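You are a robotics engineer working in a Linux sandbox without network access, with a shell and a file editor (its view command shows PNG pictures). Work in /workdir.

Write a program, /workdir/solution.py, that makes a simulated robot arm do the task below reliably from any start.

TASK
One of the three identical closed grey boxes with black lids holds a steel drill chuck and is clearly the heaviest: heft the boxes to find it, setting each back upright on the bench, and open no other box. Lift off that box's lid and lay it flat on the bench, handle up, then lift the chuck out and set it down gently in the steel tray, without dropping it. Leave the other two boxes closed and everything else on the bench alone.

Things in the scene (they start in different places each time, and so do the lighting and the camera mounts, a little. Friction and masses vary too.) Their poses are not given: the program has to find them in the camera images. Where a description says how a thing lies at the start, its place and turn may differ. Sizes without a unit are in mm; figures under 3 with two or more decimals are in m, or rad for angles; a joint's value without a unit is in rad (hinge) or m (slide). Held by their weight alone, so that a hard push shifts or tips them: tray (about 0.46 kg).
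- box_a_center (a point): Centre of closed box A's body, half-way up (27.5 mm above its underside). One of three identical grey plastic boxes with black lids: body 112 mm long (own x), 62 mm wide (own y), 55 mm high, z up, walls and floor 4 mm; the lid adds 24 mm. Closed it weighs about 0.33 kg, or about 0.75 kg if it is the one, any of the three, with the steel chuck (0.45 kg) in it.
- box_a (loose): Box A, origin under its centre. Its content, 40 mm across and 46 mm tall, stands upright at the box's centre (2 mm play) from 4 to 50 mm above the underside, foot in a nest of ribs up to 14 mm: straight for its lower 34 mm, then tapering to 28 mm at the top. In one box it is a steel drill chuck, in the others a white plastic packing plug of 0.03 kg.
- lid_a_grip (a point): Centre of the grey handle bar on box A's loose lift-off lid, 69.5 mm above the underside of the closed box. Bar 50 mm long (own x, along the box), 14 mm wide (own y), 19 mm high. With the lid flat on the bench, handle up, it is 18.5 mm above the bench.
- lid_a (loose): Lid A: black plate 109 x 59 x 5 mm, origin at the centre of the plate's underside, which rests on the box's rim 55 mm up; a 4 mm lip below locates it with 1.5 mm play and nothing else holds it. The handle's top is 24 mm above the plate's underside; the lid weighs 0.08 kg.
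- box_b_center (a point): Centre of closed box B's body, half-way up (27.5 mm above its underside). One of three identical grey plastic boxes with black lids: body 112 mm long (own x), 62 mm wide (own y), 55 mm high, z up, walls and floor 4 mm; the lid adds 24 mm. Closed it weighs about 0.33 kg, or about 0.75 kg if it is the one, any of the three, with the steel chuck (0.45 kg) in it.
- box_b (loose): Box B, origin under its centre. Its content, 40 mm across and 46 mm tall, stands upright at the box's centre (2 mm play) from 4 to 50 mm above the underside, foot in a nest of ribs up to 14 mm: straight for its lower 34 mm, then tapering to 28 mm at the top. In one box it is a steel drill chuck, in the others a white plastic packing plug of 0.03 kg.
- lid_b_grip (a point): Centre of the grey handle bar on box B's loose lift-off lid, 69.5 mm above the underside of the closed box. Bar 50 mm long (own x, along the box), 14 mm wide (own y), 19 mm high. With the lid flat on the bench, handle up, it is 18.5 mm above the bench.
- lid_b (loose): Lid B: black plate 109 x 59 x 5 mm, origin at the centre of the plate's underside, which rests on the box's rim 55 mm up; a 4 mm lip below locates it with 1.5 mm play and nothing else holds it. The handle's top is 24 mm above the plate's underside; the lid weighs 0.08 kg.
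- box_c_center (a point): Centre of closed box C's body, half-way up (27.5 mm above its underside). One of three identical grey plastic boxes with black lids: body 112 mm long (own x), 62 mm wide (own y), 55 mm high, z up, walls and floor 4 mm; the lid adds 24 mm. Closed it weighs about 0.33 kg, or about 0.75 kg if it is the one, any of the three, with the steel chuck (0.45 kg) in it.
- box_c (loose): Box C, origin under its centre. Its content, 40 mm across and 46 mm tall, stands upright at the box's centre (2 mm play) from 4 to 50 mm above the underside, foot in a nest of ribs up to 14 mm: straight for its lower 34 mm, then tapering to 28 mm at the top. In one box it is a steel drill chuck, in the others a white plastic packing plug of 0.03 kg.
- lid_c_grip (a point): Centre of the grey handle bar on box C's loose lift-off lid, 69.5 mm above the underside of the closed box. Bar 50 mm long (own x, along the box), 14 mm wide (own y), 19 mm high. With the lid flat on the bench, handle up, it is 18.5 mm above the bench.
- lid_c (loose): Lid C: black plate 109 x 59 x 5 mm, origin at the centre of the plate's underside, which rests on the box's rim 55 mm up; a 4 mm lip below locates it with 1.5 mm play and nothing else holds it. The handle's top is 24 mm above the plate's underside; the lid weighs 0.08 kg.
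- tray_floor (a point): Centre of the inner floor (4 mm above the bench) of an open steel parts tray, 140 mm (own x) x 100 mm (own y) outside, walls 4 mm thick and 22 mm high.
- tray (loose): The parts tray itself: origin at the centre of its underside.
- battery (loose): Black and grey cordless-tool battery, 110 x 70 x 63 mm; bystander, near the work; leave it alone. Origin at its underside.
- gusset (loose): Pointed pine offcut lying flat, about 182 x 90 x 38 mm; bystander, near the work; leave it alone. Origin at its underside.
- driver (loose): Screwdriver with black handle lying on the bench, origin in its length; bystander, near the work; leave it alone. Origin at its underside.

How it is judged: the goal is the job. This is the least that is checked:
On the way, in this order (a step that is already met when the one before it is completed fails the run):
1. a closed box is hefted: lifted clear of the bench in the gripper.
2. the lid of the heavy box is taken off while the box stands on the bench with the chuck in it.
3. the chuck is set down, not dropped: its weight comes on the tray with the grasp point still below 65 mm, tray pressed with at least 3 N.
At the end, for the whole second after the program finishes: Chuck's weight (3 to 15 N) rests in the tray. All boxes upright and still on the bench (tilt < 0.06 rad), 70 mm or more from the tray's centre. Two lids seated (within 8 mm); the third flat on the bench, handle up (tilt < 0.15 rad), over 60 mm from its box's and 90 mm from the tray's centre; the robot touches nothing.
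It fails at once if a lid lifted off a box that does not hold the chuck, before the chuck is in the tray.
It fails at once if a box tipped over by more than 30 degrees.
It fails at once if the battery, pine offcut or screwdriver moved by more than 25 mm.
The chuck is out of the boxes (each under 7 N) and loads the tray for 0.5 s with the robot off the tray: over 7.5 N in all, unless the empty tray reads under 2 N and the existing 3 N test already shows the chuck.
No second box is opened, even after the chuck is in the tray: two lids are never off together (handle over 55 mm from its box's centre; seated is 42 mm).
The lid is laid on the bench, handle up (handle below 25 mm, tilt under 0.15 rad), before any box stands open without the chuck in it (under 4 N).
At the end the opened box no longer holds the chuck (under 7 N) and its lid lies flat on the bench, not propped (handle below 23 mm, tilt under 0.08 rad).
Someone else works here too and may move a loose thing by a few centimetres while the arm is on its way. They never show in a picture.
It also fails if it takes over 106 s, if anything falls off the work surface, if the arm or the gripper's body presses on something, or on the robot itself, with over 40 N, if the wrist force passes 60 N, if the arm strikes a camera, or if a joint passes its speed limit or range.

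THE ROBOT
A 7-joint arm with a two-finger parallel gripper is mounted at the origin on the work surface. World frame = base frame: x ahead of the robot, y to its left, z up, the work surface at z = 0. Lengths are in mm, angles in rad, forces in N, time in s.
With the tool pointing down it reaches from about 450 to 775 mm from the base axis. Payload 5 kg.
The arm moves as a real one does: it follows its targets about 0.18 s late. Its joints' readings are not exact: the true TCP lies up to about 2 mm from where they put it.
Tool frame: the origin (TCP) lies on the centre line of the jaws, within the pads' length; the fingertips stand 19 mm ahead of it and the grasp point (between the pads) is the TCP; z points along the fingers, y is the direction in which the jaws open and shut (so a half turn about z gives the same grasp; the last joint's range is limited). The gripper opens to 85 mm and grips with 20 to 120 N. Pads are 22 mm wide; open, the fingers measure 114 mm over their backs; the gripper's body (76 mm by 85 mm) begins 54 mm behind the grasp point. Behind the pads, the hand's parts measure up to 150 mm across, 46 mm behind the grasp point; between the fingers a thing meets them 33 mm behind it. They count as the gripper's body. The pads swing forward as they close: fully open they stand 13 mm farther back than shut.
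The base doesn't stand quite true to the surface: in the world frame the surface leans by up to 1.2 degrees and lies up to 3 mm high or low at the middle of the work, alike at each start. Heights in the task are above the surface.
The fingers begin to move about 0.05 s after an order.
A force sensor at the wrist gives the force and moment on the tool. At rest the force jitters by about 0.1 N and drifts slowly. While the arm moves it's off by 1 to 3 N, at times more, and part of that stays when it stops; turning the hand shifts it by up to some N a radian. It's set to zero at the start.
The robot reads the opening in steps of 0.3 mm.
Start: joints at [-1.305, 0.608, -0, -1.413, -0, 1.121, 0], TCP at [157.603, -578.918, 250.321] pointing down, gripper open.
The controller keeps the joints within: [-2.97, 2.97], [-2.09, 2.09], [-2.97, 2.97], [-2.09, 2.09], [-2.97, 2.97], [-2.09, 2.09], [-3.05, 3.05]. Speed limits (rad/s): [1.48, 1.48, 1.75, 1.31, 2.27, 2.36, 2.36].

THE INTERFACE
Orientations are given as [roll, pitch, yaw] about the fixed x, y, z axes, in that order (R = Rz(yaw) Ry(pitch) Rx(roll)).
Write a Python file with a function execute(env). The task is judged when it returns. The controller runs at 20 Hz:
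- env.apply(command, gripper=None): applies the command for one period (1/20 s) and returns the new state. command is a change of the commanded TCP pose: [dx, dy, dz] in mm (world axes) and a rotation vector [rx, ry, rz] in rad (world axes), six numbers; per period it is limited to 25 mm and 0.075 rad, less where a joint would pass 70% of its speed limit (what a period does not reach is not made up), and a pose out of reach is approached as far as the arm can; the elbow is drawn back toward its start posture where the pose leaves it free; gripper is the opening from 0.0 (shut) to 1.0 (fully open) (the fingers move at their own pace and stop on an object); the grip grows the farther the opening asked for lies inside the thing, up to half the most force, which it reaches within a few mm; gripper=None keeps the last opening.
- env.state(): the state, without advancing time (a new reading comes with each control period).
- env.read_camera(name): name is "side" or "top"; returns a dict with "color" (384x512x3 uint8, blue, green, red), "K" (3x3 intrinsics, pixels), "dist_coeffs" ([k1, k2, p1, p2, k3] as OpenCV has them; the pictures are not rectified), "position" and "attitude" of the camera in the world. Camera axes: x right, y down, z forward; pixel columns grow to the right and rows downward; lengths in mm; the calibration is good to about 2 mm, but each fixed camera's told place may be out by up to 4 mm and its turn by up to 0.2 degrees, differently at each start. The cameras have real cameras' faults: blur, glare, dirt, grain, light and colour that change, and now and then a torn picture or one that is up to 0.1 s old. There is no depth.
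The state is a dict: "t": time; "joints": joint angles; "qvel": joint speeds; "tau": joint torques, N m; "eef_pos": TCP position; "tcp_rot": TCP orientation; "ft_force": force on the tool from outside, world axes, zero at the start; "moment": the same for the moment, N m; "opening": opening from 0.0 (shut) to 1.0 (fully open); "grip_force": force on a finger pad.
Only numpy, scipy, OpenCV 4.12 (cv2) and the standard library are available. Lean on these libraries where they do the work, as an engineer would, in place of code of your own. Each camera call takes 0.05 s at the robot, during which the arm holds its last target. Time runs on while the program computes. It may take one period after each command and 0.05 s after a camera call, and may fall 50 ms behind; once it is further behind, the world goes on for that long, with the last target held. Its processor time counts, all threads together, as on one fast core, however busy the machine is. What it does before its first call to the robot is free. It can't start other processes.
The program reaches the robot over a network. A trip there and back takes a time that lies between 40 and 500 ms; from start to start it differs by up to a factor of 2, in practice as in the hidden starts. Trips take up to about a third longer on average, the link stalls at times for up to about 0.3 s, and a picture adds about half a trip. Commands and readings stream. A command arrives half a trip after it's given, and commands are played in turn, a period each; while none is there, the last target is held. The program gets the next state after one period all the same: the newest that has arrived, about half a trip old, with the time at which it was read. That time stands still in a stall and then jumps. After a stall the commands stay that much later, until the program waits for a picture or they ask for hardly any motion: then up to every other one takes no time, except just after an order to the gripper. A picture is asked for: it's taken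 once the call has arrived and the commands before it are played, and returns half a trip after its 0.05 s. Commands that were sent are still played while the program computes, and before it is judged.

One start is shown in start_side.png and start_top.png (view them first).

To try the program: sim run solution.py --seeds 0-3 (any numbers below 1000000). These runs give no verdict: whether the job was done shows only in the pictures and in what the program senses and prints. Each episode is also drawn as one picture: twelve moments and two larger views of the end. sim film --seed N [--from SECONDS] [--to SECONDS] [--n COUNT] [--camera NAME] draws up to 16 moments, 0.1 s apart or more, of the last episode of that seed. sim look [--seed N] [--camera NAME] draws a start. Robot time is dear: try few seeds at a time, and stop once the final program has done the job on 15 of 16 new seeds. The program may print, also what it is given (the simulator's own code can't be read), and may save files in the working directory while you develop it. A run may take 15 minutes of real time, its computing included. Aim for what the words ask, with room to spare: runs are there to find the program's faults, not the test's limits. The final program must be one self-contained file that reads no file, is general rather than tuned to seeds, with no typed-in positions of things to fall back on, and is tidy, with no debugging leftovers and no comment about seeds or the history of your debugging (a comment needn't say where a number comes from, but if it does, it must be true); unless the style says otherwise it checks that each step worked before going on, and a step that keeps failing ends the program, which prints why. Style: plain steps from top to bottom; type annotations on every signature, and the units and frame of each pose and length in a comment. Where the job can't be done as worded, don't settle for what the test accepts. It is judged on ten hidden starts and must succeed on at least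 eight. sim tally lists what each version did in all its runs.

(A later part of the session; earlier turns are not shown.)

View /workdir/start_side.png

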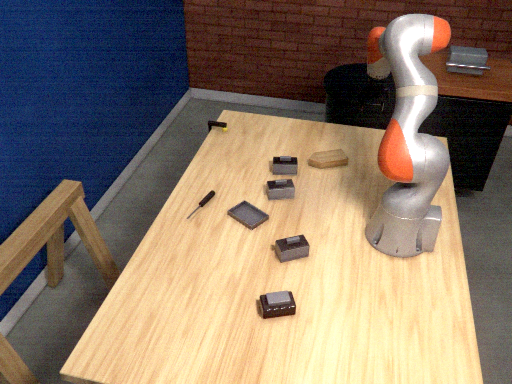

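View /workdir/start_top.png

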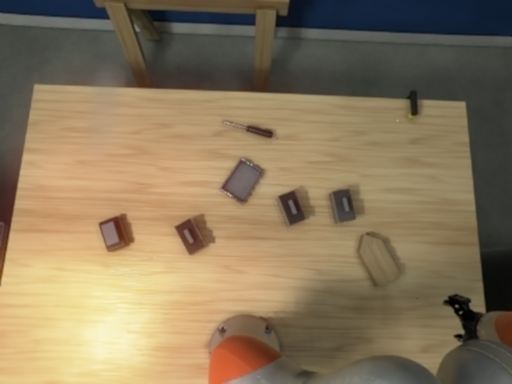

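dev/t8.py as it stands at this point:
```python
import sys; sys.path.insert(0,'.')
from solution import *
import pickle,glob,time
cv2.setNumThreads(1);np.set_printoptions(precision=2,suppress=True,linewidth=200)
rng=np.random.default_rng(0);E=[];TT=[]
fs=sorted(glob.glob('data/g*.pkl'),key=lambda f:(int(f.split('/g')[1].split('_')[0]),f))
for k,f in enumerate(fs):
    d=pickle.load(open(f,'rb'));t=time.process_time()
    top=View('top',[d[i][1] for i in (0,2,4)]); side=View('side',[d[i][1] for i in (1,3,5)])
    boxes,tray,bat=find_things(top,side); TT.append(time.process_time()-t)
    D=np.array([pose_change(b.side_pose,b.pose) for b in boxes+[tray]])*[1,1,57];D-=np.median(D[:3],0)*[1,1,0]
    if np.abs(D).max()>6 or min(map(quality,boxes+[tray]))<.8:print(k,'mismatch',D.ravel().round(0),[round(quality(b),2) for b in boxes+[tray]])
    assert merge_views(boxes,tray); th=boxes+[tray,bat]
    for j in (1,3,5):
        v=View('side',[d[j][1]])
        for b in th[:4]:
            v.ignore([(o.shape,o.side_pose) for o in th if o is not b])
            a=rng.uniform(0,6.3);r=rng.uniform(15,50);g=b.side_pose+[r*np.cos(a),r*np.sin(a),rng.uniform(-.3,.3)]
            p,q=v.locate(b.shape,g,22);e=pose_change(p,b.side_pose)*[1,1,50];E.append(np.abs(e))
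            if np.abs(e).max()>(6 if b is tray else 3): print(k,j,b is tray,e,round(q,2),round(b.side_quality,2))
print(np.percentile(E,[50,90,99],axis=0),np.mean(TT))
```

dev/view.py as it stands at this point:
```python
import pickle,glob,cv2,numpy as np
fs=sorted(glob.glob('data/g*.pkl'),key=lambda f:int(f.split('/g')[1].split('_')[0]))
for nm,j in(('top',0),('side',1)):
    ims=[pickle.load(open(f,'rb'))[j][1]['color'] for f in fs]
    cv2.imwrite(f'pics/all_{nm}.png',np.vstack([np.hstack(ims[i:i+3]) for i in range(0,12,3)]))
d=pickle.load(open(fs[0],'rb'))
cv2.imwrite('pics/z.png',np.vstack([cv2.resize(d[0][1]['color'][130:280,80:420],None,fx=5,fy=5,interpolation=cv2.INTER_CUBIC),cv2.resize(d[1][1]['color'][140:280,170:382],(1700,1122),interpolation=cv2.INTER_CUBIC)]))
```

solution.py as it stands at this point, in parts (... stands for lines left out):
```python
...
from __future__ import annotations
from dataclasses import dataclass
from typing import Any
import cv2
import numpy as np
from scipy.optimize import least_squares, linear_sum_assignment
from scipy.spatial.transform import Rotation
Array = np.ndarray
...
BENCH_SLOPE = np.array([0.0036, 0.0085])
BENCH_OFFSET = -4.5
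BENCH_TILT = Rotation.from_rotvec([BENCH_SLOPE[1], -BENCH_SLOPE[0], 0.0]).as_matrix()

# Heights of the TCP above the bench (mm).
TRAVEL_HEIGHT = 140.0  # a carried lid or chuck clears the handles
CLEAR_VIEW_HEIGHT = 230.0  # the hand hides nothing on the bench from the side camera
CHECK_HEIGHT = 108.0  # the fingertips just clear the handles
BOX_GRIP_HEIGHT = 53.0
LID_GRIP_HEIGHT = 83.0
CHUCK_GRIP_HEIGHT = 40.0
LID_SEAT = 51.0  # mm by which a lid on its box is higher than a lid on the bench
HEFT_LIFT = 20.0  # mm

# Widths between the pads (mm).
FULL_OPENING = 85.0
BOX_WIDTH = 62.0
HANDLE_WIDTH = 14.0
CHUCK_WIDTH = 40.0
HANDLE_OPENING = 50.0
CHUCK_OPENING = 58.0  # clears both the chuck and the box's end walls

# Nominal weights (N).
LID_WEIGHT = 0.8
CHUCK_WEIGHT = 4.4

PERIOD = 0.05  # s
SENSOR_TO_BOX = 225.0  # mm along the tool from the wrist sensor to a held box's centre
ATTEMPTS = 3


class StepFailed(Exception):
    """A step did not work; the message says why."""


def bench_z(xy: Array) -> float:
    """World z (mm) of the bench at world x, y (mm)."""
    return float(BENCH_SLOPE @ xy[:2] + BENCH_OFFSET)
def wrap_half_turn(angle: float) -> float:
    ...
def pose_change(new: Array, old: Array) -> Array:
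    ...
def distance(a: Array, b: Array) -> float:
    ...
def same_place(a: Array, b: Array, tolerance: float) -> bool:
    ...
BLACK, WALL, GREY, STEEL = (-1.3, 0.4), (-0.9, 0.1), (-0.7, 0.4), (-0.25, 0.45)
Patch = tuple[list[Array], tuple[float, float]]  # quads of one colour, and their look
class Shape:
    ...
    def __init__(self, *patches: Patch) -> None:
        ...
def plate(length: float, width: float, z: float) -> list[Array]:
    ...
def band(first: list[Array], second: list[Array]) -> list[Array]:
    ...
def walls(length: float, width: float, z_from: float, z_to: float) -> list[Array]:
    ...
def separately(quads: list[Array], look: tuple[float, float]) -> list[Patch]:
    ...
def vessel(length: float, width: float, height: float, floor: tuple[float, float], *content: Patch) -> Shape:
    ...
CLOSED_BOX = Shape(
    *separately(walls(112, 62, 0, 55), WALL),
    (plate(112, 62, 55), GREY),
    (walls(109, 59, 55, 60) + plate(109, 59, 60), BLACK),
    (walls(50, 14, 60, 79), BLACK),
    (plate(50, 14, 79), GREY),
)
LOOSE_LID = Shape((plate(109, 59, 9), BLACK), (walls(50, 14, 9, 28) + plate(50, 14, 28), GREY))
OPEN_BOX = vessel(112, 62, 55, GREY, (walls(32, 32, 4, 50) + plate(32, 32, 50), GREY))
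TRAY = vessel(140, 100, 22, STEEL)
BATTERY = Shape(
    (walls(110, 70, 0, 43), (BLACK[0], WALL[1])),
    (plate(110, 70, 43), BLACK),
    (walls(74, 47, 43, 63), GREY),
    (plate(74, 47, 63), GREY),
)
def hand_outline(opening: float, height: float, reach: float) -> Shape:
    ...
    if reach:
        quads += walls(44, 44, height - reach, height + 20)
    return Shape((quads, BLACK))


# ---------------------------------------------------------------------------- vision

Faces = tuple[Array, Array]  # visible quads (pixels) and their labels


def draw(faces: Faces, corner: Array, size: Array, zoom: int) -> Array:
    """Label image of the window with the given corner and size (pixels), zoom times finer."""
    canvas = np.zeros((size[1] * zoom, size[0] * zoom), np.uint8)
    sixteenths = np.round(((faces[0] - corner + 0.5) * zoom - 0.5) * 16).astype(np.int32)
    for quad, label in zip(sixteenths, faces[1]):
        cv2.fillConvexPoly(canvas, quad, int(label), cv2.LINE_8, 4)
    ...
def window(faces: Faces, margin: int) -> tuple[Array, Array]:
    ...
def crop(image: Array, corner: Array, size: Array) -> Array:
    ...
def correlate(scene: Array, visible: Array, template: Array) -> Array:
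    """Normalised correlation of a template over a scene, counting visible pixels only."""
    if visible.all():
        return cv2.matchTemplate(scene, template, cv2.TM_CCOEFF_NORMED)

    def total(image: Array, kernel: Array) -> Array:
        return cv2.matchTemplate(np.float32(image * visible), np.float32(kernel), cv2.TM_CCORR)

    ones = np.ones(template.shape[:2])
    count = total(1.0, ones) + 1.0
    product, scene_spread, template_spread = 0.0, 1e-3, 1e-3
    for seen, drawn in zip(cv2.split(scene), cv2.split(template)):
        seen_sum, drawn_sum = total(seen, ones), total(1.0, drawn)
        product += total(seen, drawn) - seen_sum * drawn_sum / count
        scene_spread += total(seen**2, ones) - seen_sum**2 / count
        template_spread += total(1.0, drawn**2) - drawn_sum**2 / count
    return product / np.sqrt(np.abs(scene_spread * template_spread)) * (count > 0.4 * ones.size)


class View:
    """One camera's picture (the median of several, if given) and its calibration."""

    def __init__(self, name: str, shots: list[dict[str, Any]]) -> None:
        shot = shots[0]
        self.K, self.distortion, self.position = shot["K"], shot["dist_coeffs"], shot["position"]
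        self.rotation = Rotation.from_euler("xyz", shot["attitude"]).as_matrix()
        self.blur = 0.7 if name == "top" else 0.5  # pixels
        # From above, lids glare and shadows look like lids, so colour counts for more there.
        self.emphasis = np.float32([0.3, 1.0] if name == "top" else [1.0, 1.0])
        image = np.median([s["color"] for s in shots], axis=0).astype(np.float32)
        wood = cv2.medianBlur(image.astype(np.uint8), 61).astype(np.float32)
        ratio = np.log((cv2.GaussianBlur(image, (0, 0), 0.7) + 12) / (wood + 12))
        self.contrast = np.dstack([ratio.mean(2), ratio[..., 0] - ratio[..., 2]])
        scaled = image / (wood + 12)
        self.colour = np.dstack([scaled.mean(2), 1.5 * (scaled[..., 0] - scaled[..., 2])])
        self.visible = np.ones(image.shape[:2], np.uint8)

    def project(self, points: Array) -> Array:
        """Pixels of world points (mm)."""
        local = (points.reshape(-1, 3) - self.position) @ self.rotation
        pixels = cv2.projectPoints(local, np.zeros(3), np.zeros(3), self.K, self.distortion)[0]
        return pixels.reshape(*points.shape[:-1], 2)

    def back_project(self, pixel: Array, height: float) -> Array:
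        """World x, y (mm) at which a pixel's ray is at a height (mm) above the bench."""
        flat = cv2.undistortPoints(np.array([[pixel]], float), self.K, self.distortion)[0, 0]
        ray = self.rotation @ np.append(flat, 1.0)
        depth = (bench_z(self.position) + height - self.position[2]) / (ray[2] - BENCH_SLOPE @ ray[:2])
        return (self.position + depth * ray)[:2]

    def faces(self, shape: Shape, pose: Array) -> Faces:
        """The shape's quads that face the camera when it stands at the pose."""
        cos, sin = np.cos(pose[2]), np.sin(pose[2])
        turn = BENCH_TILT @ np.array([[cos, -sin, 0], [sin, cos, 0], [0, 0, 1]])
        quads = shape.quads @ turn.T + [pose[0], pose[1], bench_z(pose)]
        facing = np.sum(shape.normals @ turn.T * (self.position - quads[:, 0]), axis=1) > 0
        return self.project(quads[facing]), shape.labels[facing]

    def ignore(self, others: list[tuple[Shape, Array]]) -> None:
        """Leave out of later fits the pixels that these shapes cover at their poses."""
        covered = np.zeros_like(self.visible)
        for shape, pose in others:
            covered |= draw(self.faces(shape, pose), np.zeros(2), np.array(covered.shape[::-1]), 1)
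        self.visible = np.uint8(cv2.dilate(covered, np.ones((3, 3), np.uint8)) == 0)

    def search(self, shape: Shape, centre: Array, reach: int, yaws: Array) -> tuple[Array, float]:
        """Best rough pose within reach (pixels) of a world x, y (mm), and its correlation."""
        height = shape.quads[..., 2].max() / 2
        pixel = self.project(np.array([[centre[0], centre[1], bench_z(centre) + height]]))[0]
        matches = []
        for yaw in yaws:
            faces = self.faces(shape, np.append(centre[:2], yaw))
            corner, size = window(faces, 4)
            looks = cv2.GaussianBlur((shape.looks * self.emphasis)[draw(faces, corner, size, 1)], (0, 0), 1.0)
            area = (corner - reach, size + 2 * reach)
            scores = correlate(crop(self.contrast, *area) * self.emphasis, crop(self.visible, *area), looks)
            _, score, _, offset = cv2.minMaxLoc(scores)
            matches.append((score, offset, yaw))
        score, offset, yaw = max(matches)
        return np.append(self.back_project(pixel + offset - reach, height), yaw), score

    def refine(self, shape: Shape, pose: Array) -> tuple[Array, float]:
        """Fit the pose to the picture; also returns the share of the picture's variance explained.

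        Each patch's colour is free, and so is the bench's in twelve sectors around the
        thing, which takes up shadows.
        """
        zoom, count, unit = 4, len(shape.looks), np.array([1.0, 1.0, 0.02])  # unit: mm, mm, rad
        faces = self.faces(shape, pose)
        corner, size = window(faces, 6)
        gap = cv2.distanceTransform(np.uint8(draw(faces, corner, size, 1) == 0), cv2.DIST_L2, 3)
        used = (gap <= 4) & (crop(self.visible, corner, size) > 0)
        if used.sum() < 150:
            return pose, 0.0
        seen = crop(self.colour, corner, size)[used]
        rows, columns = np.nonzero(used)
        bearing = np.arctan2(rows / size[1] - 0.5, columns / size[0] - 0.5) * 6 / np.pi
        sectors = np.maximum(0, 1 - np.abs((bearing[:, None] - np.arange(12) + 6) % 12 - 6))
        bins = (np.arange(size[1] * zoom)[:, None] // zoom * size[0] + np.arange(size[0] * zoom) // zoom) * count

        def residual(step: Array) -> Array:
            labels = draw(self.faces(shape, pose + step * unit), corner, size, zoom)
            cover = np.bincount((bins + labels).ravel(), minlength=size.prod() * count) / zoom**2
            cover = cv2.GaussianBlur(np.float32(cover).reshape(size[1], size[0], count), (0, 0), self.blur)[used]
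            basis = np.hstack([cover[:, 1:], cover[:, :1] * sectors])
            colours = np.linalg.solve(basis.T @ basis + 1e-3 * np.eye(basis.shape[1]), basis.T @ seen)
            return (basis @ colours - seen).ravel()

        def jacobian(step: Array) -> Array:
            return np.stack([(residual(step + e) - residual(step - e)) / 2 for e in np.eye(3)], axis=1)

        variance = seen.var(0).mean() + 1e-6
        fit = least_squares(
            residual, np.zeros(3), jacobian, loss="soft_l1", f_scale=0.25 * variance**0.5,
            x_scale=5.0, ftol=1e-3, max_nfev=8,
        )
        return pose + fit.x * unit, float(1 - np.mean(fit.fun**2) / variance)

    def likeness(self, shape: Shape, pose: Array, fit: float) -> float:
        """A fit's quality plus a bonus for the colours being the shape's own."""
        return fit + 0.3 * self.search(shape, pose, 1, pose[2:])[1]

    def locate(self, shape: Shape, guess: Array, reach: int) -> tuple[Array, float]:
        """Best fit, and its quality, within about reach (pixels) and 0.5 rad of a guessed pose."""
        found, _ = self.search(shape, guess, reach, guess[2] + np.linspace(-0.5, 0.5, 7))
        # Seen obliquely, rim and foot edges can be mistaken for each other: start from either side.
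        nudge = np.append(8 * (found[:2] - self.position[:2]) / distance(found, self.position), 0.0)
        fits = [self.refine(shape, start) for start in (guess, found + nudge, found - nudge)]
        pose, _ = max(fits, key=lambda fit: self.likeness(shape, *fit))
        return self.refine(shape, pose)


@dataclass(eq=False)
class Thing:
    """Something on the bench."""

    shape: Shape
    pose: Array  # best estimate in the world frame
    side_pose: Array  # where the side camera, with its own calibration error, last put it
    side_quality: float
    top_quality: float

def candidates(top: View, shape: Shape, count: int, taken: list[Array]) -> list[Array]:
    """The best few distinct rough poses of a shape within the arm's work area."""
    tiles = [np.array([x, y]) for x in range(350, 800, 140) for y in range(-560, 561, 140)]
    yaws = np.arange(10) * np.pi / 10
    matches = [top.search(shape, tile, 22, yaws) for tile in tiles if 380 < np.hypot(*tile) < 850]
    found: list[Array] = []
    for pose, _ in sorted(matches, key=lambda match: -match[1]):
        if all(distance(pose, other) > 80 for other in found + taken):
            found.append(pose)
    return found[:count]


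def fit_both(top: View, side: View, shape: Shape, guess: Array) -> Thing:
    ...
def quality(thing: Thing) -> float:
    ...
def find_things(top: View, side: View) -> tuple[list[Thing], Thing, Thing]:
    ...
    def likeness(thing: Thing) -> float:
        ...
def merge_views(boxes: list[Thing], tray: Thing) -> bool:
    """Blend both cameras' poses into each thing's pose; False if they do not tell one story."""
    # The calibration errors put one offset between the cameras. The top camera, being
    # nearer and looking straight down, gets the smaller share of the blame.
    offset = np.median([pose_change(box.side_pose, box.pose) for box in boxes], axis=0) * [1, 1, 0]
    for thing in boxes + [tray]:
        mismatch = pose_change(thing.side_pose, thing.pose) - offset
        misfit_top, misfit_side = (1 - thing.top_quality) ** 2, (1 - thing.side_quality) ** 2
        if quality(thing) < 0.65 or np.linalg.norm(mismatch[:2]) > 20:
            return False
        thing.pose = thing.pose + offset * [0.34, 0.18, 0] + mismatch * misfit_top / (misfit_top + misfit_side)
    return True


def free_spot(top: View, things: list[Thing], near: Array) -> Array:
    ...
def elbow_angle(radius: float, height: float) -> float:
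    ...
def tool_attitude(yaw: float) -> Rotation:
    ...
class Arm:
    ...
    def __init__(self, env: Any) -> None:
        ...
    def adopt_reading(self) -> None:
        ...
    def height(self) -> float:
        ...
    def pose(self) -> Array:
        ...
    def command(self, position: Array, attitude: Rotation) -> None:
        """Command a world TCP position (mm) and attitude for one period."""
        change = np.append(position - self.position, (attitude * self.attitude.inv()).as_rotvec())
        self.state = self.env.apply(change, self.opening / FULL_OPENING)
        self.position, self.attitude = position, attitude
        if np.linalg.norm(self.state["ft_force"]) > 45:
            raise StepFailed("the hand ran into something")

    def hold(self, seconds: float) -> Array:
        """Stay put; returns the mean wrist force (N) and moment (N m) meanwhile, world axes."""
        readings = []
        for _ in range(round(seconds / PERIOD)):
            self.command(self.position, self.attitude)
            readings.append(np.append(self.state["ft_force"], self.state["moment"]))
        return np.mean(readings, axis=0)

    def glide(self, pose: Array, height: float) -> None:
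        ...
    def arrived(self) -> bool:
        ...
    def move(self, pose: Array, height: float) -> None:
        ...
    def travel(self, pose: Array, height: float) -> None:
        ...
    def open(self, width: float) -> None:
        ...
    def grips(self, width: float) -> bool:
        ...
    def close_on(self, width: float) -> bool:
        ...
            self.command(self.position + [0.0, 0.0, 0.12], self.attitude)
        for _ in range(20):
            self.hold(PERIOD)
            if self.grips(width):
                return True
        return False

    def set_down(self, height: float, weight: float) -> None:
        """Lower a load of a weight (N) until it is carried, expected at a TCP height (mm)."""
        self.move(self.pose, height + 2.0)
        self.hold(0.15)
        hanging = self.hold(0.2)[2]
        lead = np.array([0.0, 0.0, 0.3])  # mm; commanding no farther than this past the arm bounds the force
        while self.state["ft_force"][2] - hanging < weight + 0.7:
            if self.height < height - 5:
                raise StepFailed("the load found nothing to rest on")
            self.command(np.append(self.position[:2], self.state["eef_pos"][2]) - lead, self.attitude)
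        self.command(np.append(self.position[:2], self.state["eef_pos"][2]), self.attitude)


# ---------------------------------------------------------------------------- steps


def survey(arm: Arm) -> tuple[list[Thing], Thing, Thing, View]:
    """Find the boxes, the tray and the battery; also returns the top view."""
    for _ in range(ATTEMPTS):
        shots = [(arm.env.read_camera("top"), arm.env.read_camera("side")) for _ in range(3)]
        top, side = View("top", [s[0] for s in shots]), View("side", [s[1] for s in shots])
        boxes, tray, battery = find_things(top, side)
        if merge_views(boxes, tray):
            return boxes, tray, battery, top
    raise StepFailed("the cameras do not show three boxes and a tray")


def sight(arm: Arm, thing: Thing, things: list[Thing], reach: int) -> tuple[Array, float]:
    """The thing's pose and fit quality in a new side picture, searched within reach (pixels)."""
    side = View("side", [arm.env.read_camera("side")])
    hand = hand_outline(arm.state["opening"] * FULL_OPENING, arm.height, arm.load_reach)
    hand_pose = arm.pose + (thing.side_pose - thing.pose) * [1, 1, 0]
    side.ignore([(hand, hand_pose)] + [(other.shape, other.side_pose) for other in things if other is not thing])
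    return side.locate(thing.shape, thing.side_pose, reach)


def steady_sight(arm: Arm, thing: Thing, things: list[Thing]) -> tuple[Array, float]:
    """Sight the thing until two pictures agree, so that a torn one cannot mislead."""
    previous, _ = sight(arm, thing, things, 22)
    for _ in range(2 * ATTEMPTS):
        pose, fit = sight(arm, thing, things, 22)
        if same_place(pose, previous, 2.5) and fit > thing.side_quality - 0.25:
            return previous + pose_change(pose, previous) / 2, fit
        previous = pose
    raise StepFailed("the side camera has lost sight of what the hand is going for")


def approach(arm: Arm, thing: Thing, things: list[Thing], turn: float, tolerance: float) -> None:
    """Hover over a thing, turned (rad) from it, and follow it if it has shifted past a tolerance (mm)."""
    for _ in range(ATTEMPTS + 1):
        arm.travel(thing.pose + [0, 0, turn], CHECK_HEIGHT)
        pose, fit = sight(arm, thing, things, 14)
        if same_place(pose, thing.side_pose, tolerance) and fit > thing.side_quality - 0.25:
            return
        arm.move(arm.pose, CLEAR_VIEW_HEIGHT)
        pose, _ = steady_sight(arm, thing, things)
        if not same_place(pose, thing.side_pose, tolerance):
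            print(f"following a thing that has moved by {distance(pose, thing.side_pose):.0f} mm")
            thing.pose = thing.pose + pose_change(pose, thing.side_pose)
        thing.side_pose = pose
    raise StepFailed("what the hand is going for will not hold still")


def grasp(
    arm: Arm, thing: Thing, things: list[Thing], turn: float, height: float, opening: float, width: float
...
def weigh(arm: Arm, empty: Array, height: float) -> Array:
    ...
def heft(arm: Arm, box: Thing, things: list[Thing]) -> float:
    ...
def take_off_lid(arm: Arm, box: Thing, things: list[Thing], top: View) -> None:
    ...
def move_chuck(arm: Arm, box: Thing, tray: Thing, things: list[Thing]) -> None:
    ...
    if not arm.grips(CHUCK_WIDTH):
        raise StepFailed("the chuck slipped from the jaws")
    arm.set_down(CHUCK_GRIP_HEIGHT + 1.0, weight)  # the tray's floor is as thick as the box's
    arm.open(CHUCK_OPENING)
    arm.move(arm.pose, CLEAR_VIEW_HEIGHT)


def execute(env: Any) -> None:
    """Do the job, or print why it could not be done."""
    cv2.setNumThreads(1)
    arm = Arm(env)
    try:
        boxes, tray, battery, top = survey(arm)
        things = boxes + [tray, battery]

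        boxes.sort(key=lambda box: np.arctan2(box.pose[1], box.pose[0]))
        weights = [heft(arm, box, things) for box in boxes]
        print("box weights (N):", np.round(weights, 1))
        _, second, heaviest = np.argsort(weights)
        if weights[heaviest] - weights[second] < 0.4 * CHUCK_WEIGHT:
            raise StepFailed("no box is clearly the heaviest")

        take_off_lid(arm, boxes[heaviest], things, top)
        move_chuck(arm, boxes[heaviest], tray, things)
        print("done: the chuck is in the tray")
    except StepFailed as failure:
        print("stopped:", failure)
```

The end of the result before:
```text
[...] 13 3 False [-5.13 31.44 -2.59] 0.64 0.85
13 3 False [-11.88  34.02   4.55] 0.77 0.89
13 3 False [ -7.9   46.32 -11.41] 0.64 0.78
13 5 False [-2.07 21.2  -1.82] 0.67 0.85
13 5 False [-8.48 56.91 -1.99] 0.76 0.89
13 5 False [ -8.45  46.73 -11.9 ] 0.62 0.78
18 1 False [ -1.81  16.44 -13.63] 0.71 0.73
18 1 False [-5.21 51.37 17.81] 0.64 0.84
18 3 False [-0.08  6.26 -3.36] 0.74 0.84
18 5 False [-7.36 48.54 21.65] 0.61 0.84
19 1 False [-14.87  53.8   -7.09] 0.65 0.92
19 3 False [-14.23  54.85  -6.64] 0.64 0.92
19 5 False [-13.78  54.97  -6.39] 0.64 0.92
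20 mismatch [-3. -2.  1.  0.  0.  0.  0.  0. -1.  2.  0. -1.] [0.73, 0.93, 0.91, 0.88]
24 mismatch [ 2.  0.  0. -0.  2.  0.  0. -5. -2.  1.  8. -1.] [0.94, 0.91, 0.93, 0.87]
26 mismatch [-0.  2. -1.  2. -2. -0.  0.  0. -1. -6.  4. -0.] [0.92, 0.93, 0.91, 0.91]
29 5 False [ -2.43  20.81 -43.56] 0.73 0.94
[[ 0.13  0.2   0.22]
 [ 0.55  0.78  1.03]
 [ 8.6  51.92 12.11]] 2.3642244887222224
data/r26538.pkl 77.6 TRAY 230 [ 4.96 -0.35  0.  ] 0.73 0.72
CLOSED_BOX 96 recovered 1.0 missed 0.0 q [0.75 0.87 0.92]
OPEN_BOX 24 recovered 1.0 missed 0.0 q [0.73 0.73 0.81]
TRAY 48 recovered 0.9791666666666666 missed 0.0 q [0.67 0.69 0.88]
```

```bash
cd /workdir; sed -i 's/^BLACK, WALL, GREY, STEEL = .*/BLACK, WALL, GREY, STEEL = (-1.1, 0.4), (-1.05, 0.1), (-0.7, 0.4), (-0.25, 0.45)/' solution.py; export OPENBLAS_NUM_THREADS=1; python3 dev/t7.py > /tmp/a & python3 dev/t8.py; wait; cat /tmp/a
```

```text
1 mismatch [ 0.  0.  0. -1.  0. -1.  0. -2.  1. -7.  3. -0.] [0.95, 0.93, 0.92, 0.9]
10 mismatch [ 0. -0.  1.  0.  0.  1. -0.  1. -0. -7.  2.  0.] [0.93, 0.92, 0.92, 0.92]
13 1 False [-8.65 52.16 -1.79] 0.76 0.89
13 1 False [-3.44 18.11 -4.8 ] 0.62 0.78
13 3 False [-5.14 30.86 -2.92] 0.64 0.85
13 3 False [-11.88  34.02   4.55] 0.77 0.89
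13 3 False [ -7.52  42.14 -12.35] 0.6 0.78
13 5 False [-7.94 45.58 -2.5 ] 0.76 0.89
13 5 False [-5.87 25.92 -7.35] 0.61 0.78
18 1 False [-1.8  20.08 13.24] 0.63 0.84
18 5 False [-2.08 20.45 13.82] 0.63 0.84
20 mismatch [ 0.  0.  1. -3. -2.  1.  0.  0. -1.  2.  0. -1.] [0.93, 0.73, 0.91, 0.88]
24 mismatch [ 2.  0.  0.  0. -4. -2. -0.  2.  0.  1.  8. -1.] [0.94, 0.93, 0.91, 0.87]
26 mismatch [ 2. -2. -0. -0.  2. -1.  0.  0. -1. -6.  4. -0.] [0.93, 0.92, 0.91, 0.91]
28 1 False [ 79.43 124.37  19.49] 0.81 0.93
29 5 False [ -4.01  27.41 -44.07] 0.73 0.94
[[ 0.12  0.18  0.22]
 [ 0.52  0.78  0.97]
 [ 7.01 33.04 10.8 ]] 2.5748548312499993
data/r26538.pkl 77.6 TRAY 230 [ 4.96 -0.35  0.  ] 0.73 0.73
CLOSED_BOX 96 recovered 1.0 missed 0.0 q [0.75 0.87 0.92]
OPEN_BOX 24 recovered 1.0 missed 0.0 q [0.73 0.73 0.81]
TRAY 48 recovered 0.9791666666666666 missed 0.0 q [0.67 0.69 0.88]
```

```bash
cd /workdir; python3 - <<'E'
s=open('solution.py').read()
s=s.replace('''    def search(self, shape: Shape, centre: Array, reach: int, yaws: Array) -> tuple[Array, float]:
        """Best rough pose within reach (pixels) of a world x, y (mm), and its correlation."""
''','''    def search(self, shape: Shape, centre: Array, reach: int, yaws: Array, emphasis: Array) -> tuple[Array, float]:
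        """Best rough pose within reach (pixels) of a world x, y (mm), and its correlation."""
''').replace("shape.looks * self.emphasis","shape.looks * emphasis").replace("*area) * self.emphasis","*area) * emphasis")
s=s.replace('''        # From above, lids glare and shadows look like lids, so colour counts for more there.
        self.emphasis = np.float32([0.3, 1.0] if name == "top" else [1.0, 1.0])
''','''        # From above, lids glare and shadows look like lids, so colour counts for more there.
        self.emphasis = BY_COLOUR if name == "top" else BY_BRIGHTNESS
''')
s=s.replace('''and their labels
''','''and their labels
BY_BRIGHTNESS, BY_COLOUR = np.float32([1.0, 1.0]), np.float32([0.3, 1.0])  # weights on a look's two parts
''',1)
s=s.replace("1, pose[2:])[1]","1, pose[2:], self.emphasis)[1]").replace("top.search(shape, tile, 22, yaws)","top.search(shape, tile, 22, yaws, top.emphasis)")
a=s.index('        found, _ = self.search(');b=s.index('        pose, _ = max(fits')
s=s[:a]+'''        yaws = guess[2] + np.linspace(-0.5, 0.5, 7)
        # Seen obliquely, rim and foot edges can be mistaken for each other: start from either side.
        nudge = np.append(8 * (guess[:2] - self.position[:2]) / distance(guess, self.position), 0.0)
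        starts = [guess]
        for emphasis in (BY_BRIGHTNESS, BY_COLOUR):
            found, _ = self.search(shape, guess, reach, yaws, emphasis)
            starts += [found + nudge, found - nudge] if distance(found, guess) < MAX_SHIFT else []
        fits = [self.refine(shape, start) for start in starts]
'''+s[b:]
s=s.replace("ATTEMPTS = 3\n","MAX_SHIFT = 90.0  # mm; a match farther than this from where a thing was is something else\nATTEMPTS = 3\n")
open('solution.py','w').write(s)
E
sed -i 's/g,22)/g,18)/' dev/t8.py; export OPENBLAS_NUM_THREADS=1; python3 dev/t7.py > /tmp/a & python3 dev/t8.py; wait; cat /tmp/a
```

```text
1 mismatch [ 0.  0.  0. -1.  0. -1.  0. -2.  0. -8.  3. -0.] [0.95, 0.93, 0.92, 0.9]
10 mismatch [ 0. -1.  1.  0.  1. -0. -0.  0.  1. -6.  2.  0.] [0.93, 0.92, 0.92, 0.92]
20 mismatch [ 0.  0. -1.  0.  0.  0. -3. -2.  1.  2.  1. -1.] [0.91, 0.93, 0.73, 0.88]
24 mismatch [ 0.  2.  1. -0. -4. -2.  2.  0.  1.  1.  8. -1.] [0.91, 0.93, 0.94, 0.87]
26 mismatch [ 2. -2. -0. -0.  2. -1.  0.  0. -1. -6.  4. -0.] [0.93, 0.92, 0.91, 0.91]
27 3 False [-0.13 -0.68  3.19] 0.93 0.9
28 1 False [60.76 10.2   0.24] 0.84 0.93
[[0.13 0.17 0.19]
 [0.43 0.62 0.8 ]
 [3.18 1.89 1.66]] 3.131406440999999
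data/r26538.pkl 77.6 TRAY 230 [ 4.96 -0.35  0.  ] 0.73 0.73
CLOSED_BOX 96 recovered 1.0 missed 0.0 q [0.74 0.87 0.92]
OPEN_BOX 24 recovered 1.0 missed 0.0 q [0.73 0.73 0.81]
TRAY 48 recovered 0.9791666666666666 missed 0.0 q [0.67 0.69 0.88]
```

```bash
cd /workdir; python3 - <<'E'
s=open('solution.py').read()
s=s.replace("SENSOR_TO_BOX = 225.0  # mm along the tool from the wrist sensor to a held box's centre\n","MIN_QUALITY = 0.55  # share of a picture's variance that a believable fit explains\n")
s=s.replace("HEFT_LIFT = 20.0  # mm\n","TRIAL_LIFT = 20.0  # mm by which a box or lid is lifted to weigh it\nSQUEEZE_RISE = 1.0  # mm, about how much higher the TCP holds a thing than it took it\n")
s=s.replace("fit > thing.side_quality - 0.25","fit > MIN_QUALITY").replace("quality(thing) < 0.65","quality(thing) < MIN_QUALITY")
s=s.replace('''    def hold(self, seconds: float) -> Array:
        """Stay put; returns the mean wrist force (N) and moment (N m) meanwhile, world axes."""''','''    def hold(self, seconds: float) -> float:
        """Stay put; returns the mean upward force (N) on the tool meanwhile."""''')
s=s.replace('''readings.append(np.append(self.state["ft_force"], self.state["moment"]))
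        return np.mean(readings, axis=0)''','''readings.append(self.state["ft_force"][2])
        return float(np.mean(readings))''')
a=s.index('    def set_down(');b=s.index('# ---------------------------------------------------------------------------- steps')
s=s[:a]+'''    def set_down(self, height: float, doubt: float, weight: float) -> None:
        """Lower a load of a weight (N) until it rests, expected at a TCP height give or take a doubt (mm)."""
        self.move(self.pose, height + doubt)
        self.hold(0.15)
        hanging = self.hold(0.2)
        for _ in range(round(10 / PERIOD)):
            rests = self.state["ft_force"][2] - hanging > weight + 0.7
            # Commanding only just past where the arm is bounds the force, however slow the link.
            lead = 0.0 if rests else 0.3  # mm
            self.command(np.append(self.position[:2], self.state["eef_pos"][2] - lead), self.attitude)
            if rests:
                return
        raise StepFailed("the load found nothing to rest on")


'''+s[b:]
a=s.index('def sight(');b=s.index('def execute')
s=s[:a]+'''def sight(arm: Arm, thing: Thing, things: list[Thing]) -> tuple[Array, float]:
    """The thing's pose according to a new side picture, and the fit's quality."""
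    side = View("side", [arm.env.read_camera("side")])
    hand = hand_outline(arm.state["opening"] * FULL_OPENING, arm.height, arm.load_reach)
    others = [(other.shape, other.side_pose) for other in things if other is not thing]
    side.ignore(others + [(hand, arm.pose + thing.side_error)])
    return side.locate(thing.shape, thing.side_pose, 18)


def steady_sight(arm: Arm, thing: Thing, things: list[Thing]) -> Array:
    """The thing's pose according to two side pictures that agree, so that a torn one cannot mislead."""
    previous, _ = sight(arm, thing, things)
    for _ in range(2 * ATTEMPTS):
        pose, fit = sight(arm, thing, things)
        if same_place(pose, previous, 3.0) and fit > MIN_QUALITY:
            return previous + pose_change(pose, previous) / 2
        previous = pose
    raise StepFailed("the side camera has lost sight of what the hand is going for")


def approach(arm: Arm, thing: Thing, things: list[Thing], turn: float, tolerance: float) -> None:
    """Hover over a thing, turned (rad) from it, following it if it has shifted past a tolerance (mm)."""
    for _ in range(ATTEMPTS):
        arm.travel(thing.pose + [0, 0, turn], CHECK_HEIGHT)
        pose, fit = sight(arm, thing, things)
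        if same_place(pose, thing.side_pose, tolerance) and fit > MIN_QUALITY:
            return
        arm.move(arm.pose, CLEAR_VIEW_HEIGHT)
        pose = steady_sight(arm, thing, things)
        if same_place(pose, thing.side_pose, tolerance):
            arm.move(arm.pose, CHECK_HEIGHT)
            return
        print(f"following a thing that has moved by {distance(pose, thing.side_pose):.0f} mm")
        thing.pose, thing.side_pose = thing.pose + pose_change(pose, thing.side_pose), pose
    raise StepFailed("what the hand is going for will not hold still")


def pick(arm: Arm, thing: Thing, things: list[Thing], grip: Grip) -> float:
    """Grip at a thing's centre and lift; returns the weight (N) that came up."""
    for _ in range(ATTEMPTS):
        arm.opening = grip.opening
        approach(arm, thing, things, grip.turn, 4.0)
        arm.move(arm.pose, grip.height)
        arm.hold(0.1)
        empty = arm.hold(0.3)
        if arm.close_on(grip.width):
            arm.move(arm.pose, grip.height + grip.lift)
            arm.hold(0.25)
            weight = empty - arm.hold(0.4)
            check_held(arm, grip)
            return weight
        arm.open(grip.opening)
    raise StepFailed(f"the jaws did not find the {grip.name}")


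def check_held(arm: Arm, grip: Grip) -> None:
    """Stop if the jaws have lost their load."""
    if not arm.grips(grip.width):
        raise StepFailed(f"the {grip.name} slipped from the jaws")


def heft(arm: Arm, box: Thing, things: list[Thing]) -> float:
    """Lift a closed box by its body and stand it back; returns its weight (N)."""
    weight = pick(arm, box, things, BOX_GRIP)
    if weight < 1.5:
        raise StepFailed("a box did not come up with the hand")
    arm.set_down(BOX_GRIP.height + SQUEEZE_RISE, 1.0, weight)
    arm.open(BOX_GRIP.opening)
    arm.move(arm.pose, TRAVEL_HEIGHT)

    # The jaws have squared and centred the box, so it now stands where the hand was,
    # unless it has moved by more than they can have pushed it.
    pose = steady_sight(arm, box, things)
    shift = pose_change(pose, box.side_pose)
    box.pose, box.side_pose = arm.pose + (shift if np.linalg.norm(shift[:2]) > 14 else 0.0), pose
    return weight


def take_off_lid(arm: Arm, box: Thing, things: list[Thing], top: View) -> Thing:
    """Lift the lid off a box and lay it on a free part of the bench, handle up; returns the lid."""
    spot = free_spot(top, things, box.pose)
    if pick(arm, box, things, LID_GRIP) > LID_WEIGHT + 3:
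        raise StepFailed("the lid is stuck")
    box.shape = OPEN_BOX
    arm.travel(np.append(spot, arm.yaw), CHECK_HEIGHT)
    check_held(arm, LID_GRIP)
    arm.set_down(LID_GRIP.height + SQUEEZE_RISE - LID_SEAT, 2.0, LID_WEIGHT)
    arm.open(LID_GRIP.opening)
    return Thing(LOOSE_LID, arm.pose, arm.pose + box.side_error)


def move_chuck(arm: Arm, box: Thing, tray: Thing, things: list[Thing]) -> None:
    """Lift the chuck out of the open box and stand it in the middle of the tray."""
    weight = pick(arm, box, things, CHUCK_GRIP)
    if not 0.5 * CHUCK_WEIGHT < weight < 1.7 * CHUCK_WEIGHT:
        raise StepFailed(f"what came out of the box weighs {weight:.1f} N, which is not the chuck")
    arm.load_reach = CHUCK_GRIP.height
    approach(arm, tray, things, CHUCK_GRIP.turn, 8.0)
    check_held(arm, CHUCK_GRIP)
    arm.set_down(CHUCK_GRIP.height + SQUEEZE_RISE, 2.0, weight)  # the tray's floor is as thick as the box's
    arm.open(CHUCK_GRIP.opening)
    arm.move(arm.pose, TRAVEL_HEIGHT)


'''+s[b:]
s=s.replace("        take_off_lid(arm, boxes[heaviest], things, top)\n        move_chuck(arm, boxes[heaviest], tray, things)","        lid = take_off_lid(arm, boxes[heaviest], things, top)\n        move_chuck(arm, boxes[heaviest], tray, things + [lid])")
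s=s.replace('''    side_quality: float
    top_quality: float
''','''    side_quality: float = 0.0  # of the first fits
    top_quality: float = 0.0

    @property
    def side_error(self) -> Array:
        """How far off the side camera is hereabouts, as a change of pose."""
        return (self.side_pose - self.pose) * [1, 1, 0]
''')
a=s.index('BOX_GRIP_HEIGHT = ');b=s.index('# Nominal weights')
s=s[:a]+'''
LID_SEAT = 51.0  # mm by which a lid on its box is higher than a lid on the bench
SQUEEZE_RISE = 1.0  # mm, about how much the TCP gains on a thing while the jaws squeeze it
FULL_OPENING = 85.0  # mm

'''+s[b:]
s=s.replace('''class StepFailed(''','''@dataclass(frozen=True)
class Grip:
    """How to take hold of something that is centred on a box."""

    name: str
    width: float  # mm between the pads when holding it
    opening: float  # mm between the pads on the way in and out
    height: float  # mm, of the TCP above the bench
    turn: float  # rad; at 0 the jaws close across the box
    lift: float  # mm by which it is lifted to be weighed


BOX_GRIP = Grip("box", width=62.0, opening=FULL_OPENING, height=53.0, turn=0.0, lift=20.0)
LID_GRIP = Grip("lid", width=14.0, opening=50.0, height=83.0, turn=0.0, lift=20.0)
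# Only along the box is there room for the fingers between the chuck and the walls.
CHUCK_GRIP = Grip("chuck", width=40.0, opening=58.0, height=40.0, turn=np.pi / 2, lift=40.0)


class StepFailed(''')
open('solution.py','w').write(s)
E
sed -n 1,90p solution.py; sim run solution.py --seeds 100-103
```

```text
"""Heft three boxes, open the heaviest and set its drill chuck down in the tray.

Units: mm, rad, s, N. Positions are in the world (robot base) frame. A "pose" is
[x, y, yaw] of a thing standing on the bench; a "height" is measured above the bench.

Things are found by fitting their known shapes to both cameras' pictures. The arm hides
them from the top camera once it is over them, so the side camera checks for a shift just
before each approach. The arm is stiff, so whatever it sets down creeps the last mm.
"""
from __future__ import annotations

from dataclasses import dataclass
from typing import Any

import cv2
import numpy as np
from scipy.optimize import least_squares, linear_sum_assignment
from scipy.spatial.transform import Rotation

Array = np.ndarray

# The bench in the world frame, measured by touch: z = slope . (x, y) + offset (mm).
BENCH_SLOPE = np.array([0.0036, 0.0085])
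BENCH_OFFSET = -4.5
BENCH_TILT = Rotation.from_rotvec([BENCH_SLOPE[1], -BENCH_SLOPE[0], 0.0]).as_matrix()

# Heights of the TCP above the bench (mm).
TRAVEL_HEIGHT = 140.0  # a carried lid or chuck clears the handles
CLEAR_VIEW_HEIGHT = 230.0  # the hand hides nothing on the bench from the side camera
CHECK_HEIGHT = 108.0  # the fingertips just clear the handles

LID_SEAT = 51.0  # mm by which a lid on its box is higher than a lid on the bench
SQUEEZE_RISE = 1.0  # mm, about how much the TCP gains on a thing while the jaws squeeze it
FULL_OPENING = 85.0  # mm

# Nominal weights (N).
LID_WEIGHT = 0.8
CHUCK_WEIGHT = 4.4

PERIOD = 0.05  # s
MIN_QUALITY = 0.55  # share of a picture's variance that a believable fit explains
MAX_SHIFT = 90.0  # mm; a match farther than this from where a thing was is something else
ATTEMPTS = 3


@dataclass(frozen=True)
class Grip:
    """How to take hold of something that is centred on a box."""

    name: str
    width: float  # mm between the pads when holding it
    opening: float  # mm between the pads on the way in and out
    height: float  # mm, of the TCP above the bench
    turn: float  # rad; at 0 the jaws close across the box
    lift: float  # mm by which it is lifted to be weighed


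BOX_GRIP = Grip("box", width=62.0, opening=FULL_OPENING, height=53.0, turn=0.0, lift=20.0)
LID_GRIP = Grip("lid", width=14.0, opening=50.0, height=83.0, turn=0.0, lift=20.0)
# Only along the box is there room for the fingers between the chuck and the walls.
CHUCK_GRIP = Grip("chuck", width=40.0, opening=58.0, height=40.0, turn=np.pi / 2, lift=40.0)


class StepFailed(Exception):
    """A step did not work; the message says why."""


def bench_z(xy: Array) -> float:
    """World z (mm) of the bench at world x, y (mm)."""
    return float(BENCH_SLOPE @ xy[:2] + BENCH_OFFSET)


def wrap_half_turn(angle: float) -> float:
    """The angle (rad) of a half-turn symmetric thing, brought within a quarter turn of 0."""
    return (angle + np.pi / 2) % np.pi - np.pi / 2


def pose_change(new: Array, old: Array) -> Array:
    """new - old as [mm, mm, rad], for half-turn symmetric things."""
    return np.append(new[:2] - old[:2], wrap_half_turn(new[2] - old[2]))


def distance(a: Array, b: Array) -> float:
    """Distance (mm) along the bench between two poses or points."""
    return float(np.linalg.norm(a[:2] - b[:2]))


def same_place(a: Array, b: Array, tolerance: float) -> bool:
    """Whether two poses agree to a tolerance (mm) at 50 mm from their centres, too."""
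    return distance(a, b) < tolerance and abs(pose_change(a, b)[2]) * 50 < tolerance
seed 100: ran (80.51 s, 4.12 s of it while the program computed)
  peaks (forces smoothed over 0.04 s; joint_speed as a share of its limit): {'wrist_N': 13.7, 'joint_speed': 0.44}
  printed:
    box weights (N): [3.5 7.8 3.2]
    done: the chuck is in the tray
seed 101: ran (78.82 s, 4.13 s of it while the program computed)
  peaks (forces smoothed over 0.04 s; joint_speed as a share of its limit): {'wrist_N': 12.2, 'joint_speed': 0.42}
  printed:
    box weights (N): [8.  3.8 3.8]
    done: the chuck is in the tray
seed 102: ran (84.63 s, 4.24 s of it while the program computed)
  peaks (forces smoothed over 0.04 s; joint_speed as a share of its limit): {'wrist_N': 13.82, 'joint_speed': 0.47}; upsets: ['tray was moved 26 mm at 31.2 s']
  printed:
    box weights (N): [3.5 7.8 3.5]
    following a thing that has moved by 25 mm
    done: the chuck is in the tray
seed 103: ran (91.81 s, 4.31 s of it while the program computed)
  peaks (forces smoothed over 0.04 s; joint_speed as a share of its limit): {'wrist_N': 11.85, 'joint_speed': 0.47}; upsets: ['tray was moved 18 mm at 31.8 s']
  printed:
    box weights (N): [7.3 4.  3.1]
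    following a thing that has moved by 18 mm
    done: the chuck is in the tray
seed 100 drawn, picture: /workdir/pics/film_47_100.png
seed 101 drawn, picture: /workdir/pics/film_47_101.png
seed 102 drawn, picture: /workdir/pics/film_47_102.png
seed 103 drawn, picture: /workdir/pics/film_47_103.png
4 run
```

View /workdir/pics/film_47_103.png

```bash
cd /workdir; cat > dev/ends.py <<'E'
import sys,cv2,glob,numpy as np
T=[]
for s in sys.argv[1:]:
    im=cv2.imread(sorted(glob.glob(f'pics/film_*_{s}.png'),key=lambda f:int(f.split('_')[1]))[-1])
    a=cv2.resize(im[790:1030,70:530],None,fx=1.5,fy=1.5,interpolation=cv2.INTER_CUBIC); b=cv2.resize(im[820:1060,770:1070],None,fx=1.5,fy=1.5,interpolation=cv2.INTER_CUBIC)
    t=np.hstack([a,b]);cv2.putText(t,s,(5,25),0,.8,(0,0,255),2);T.append(t)
cv2.imwrite('pics/z.png',np.vstack(T))
E
python3 dev/ends.py 100 101 102 103
```

View /workdir/pics/z.png

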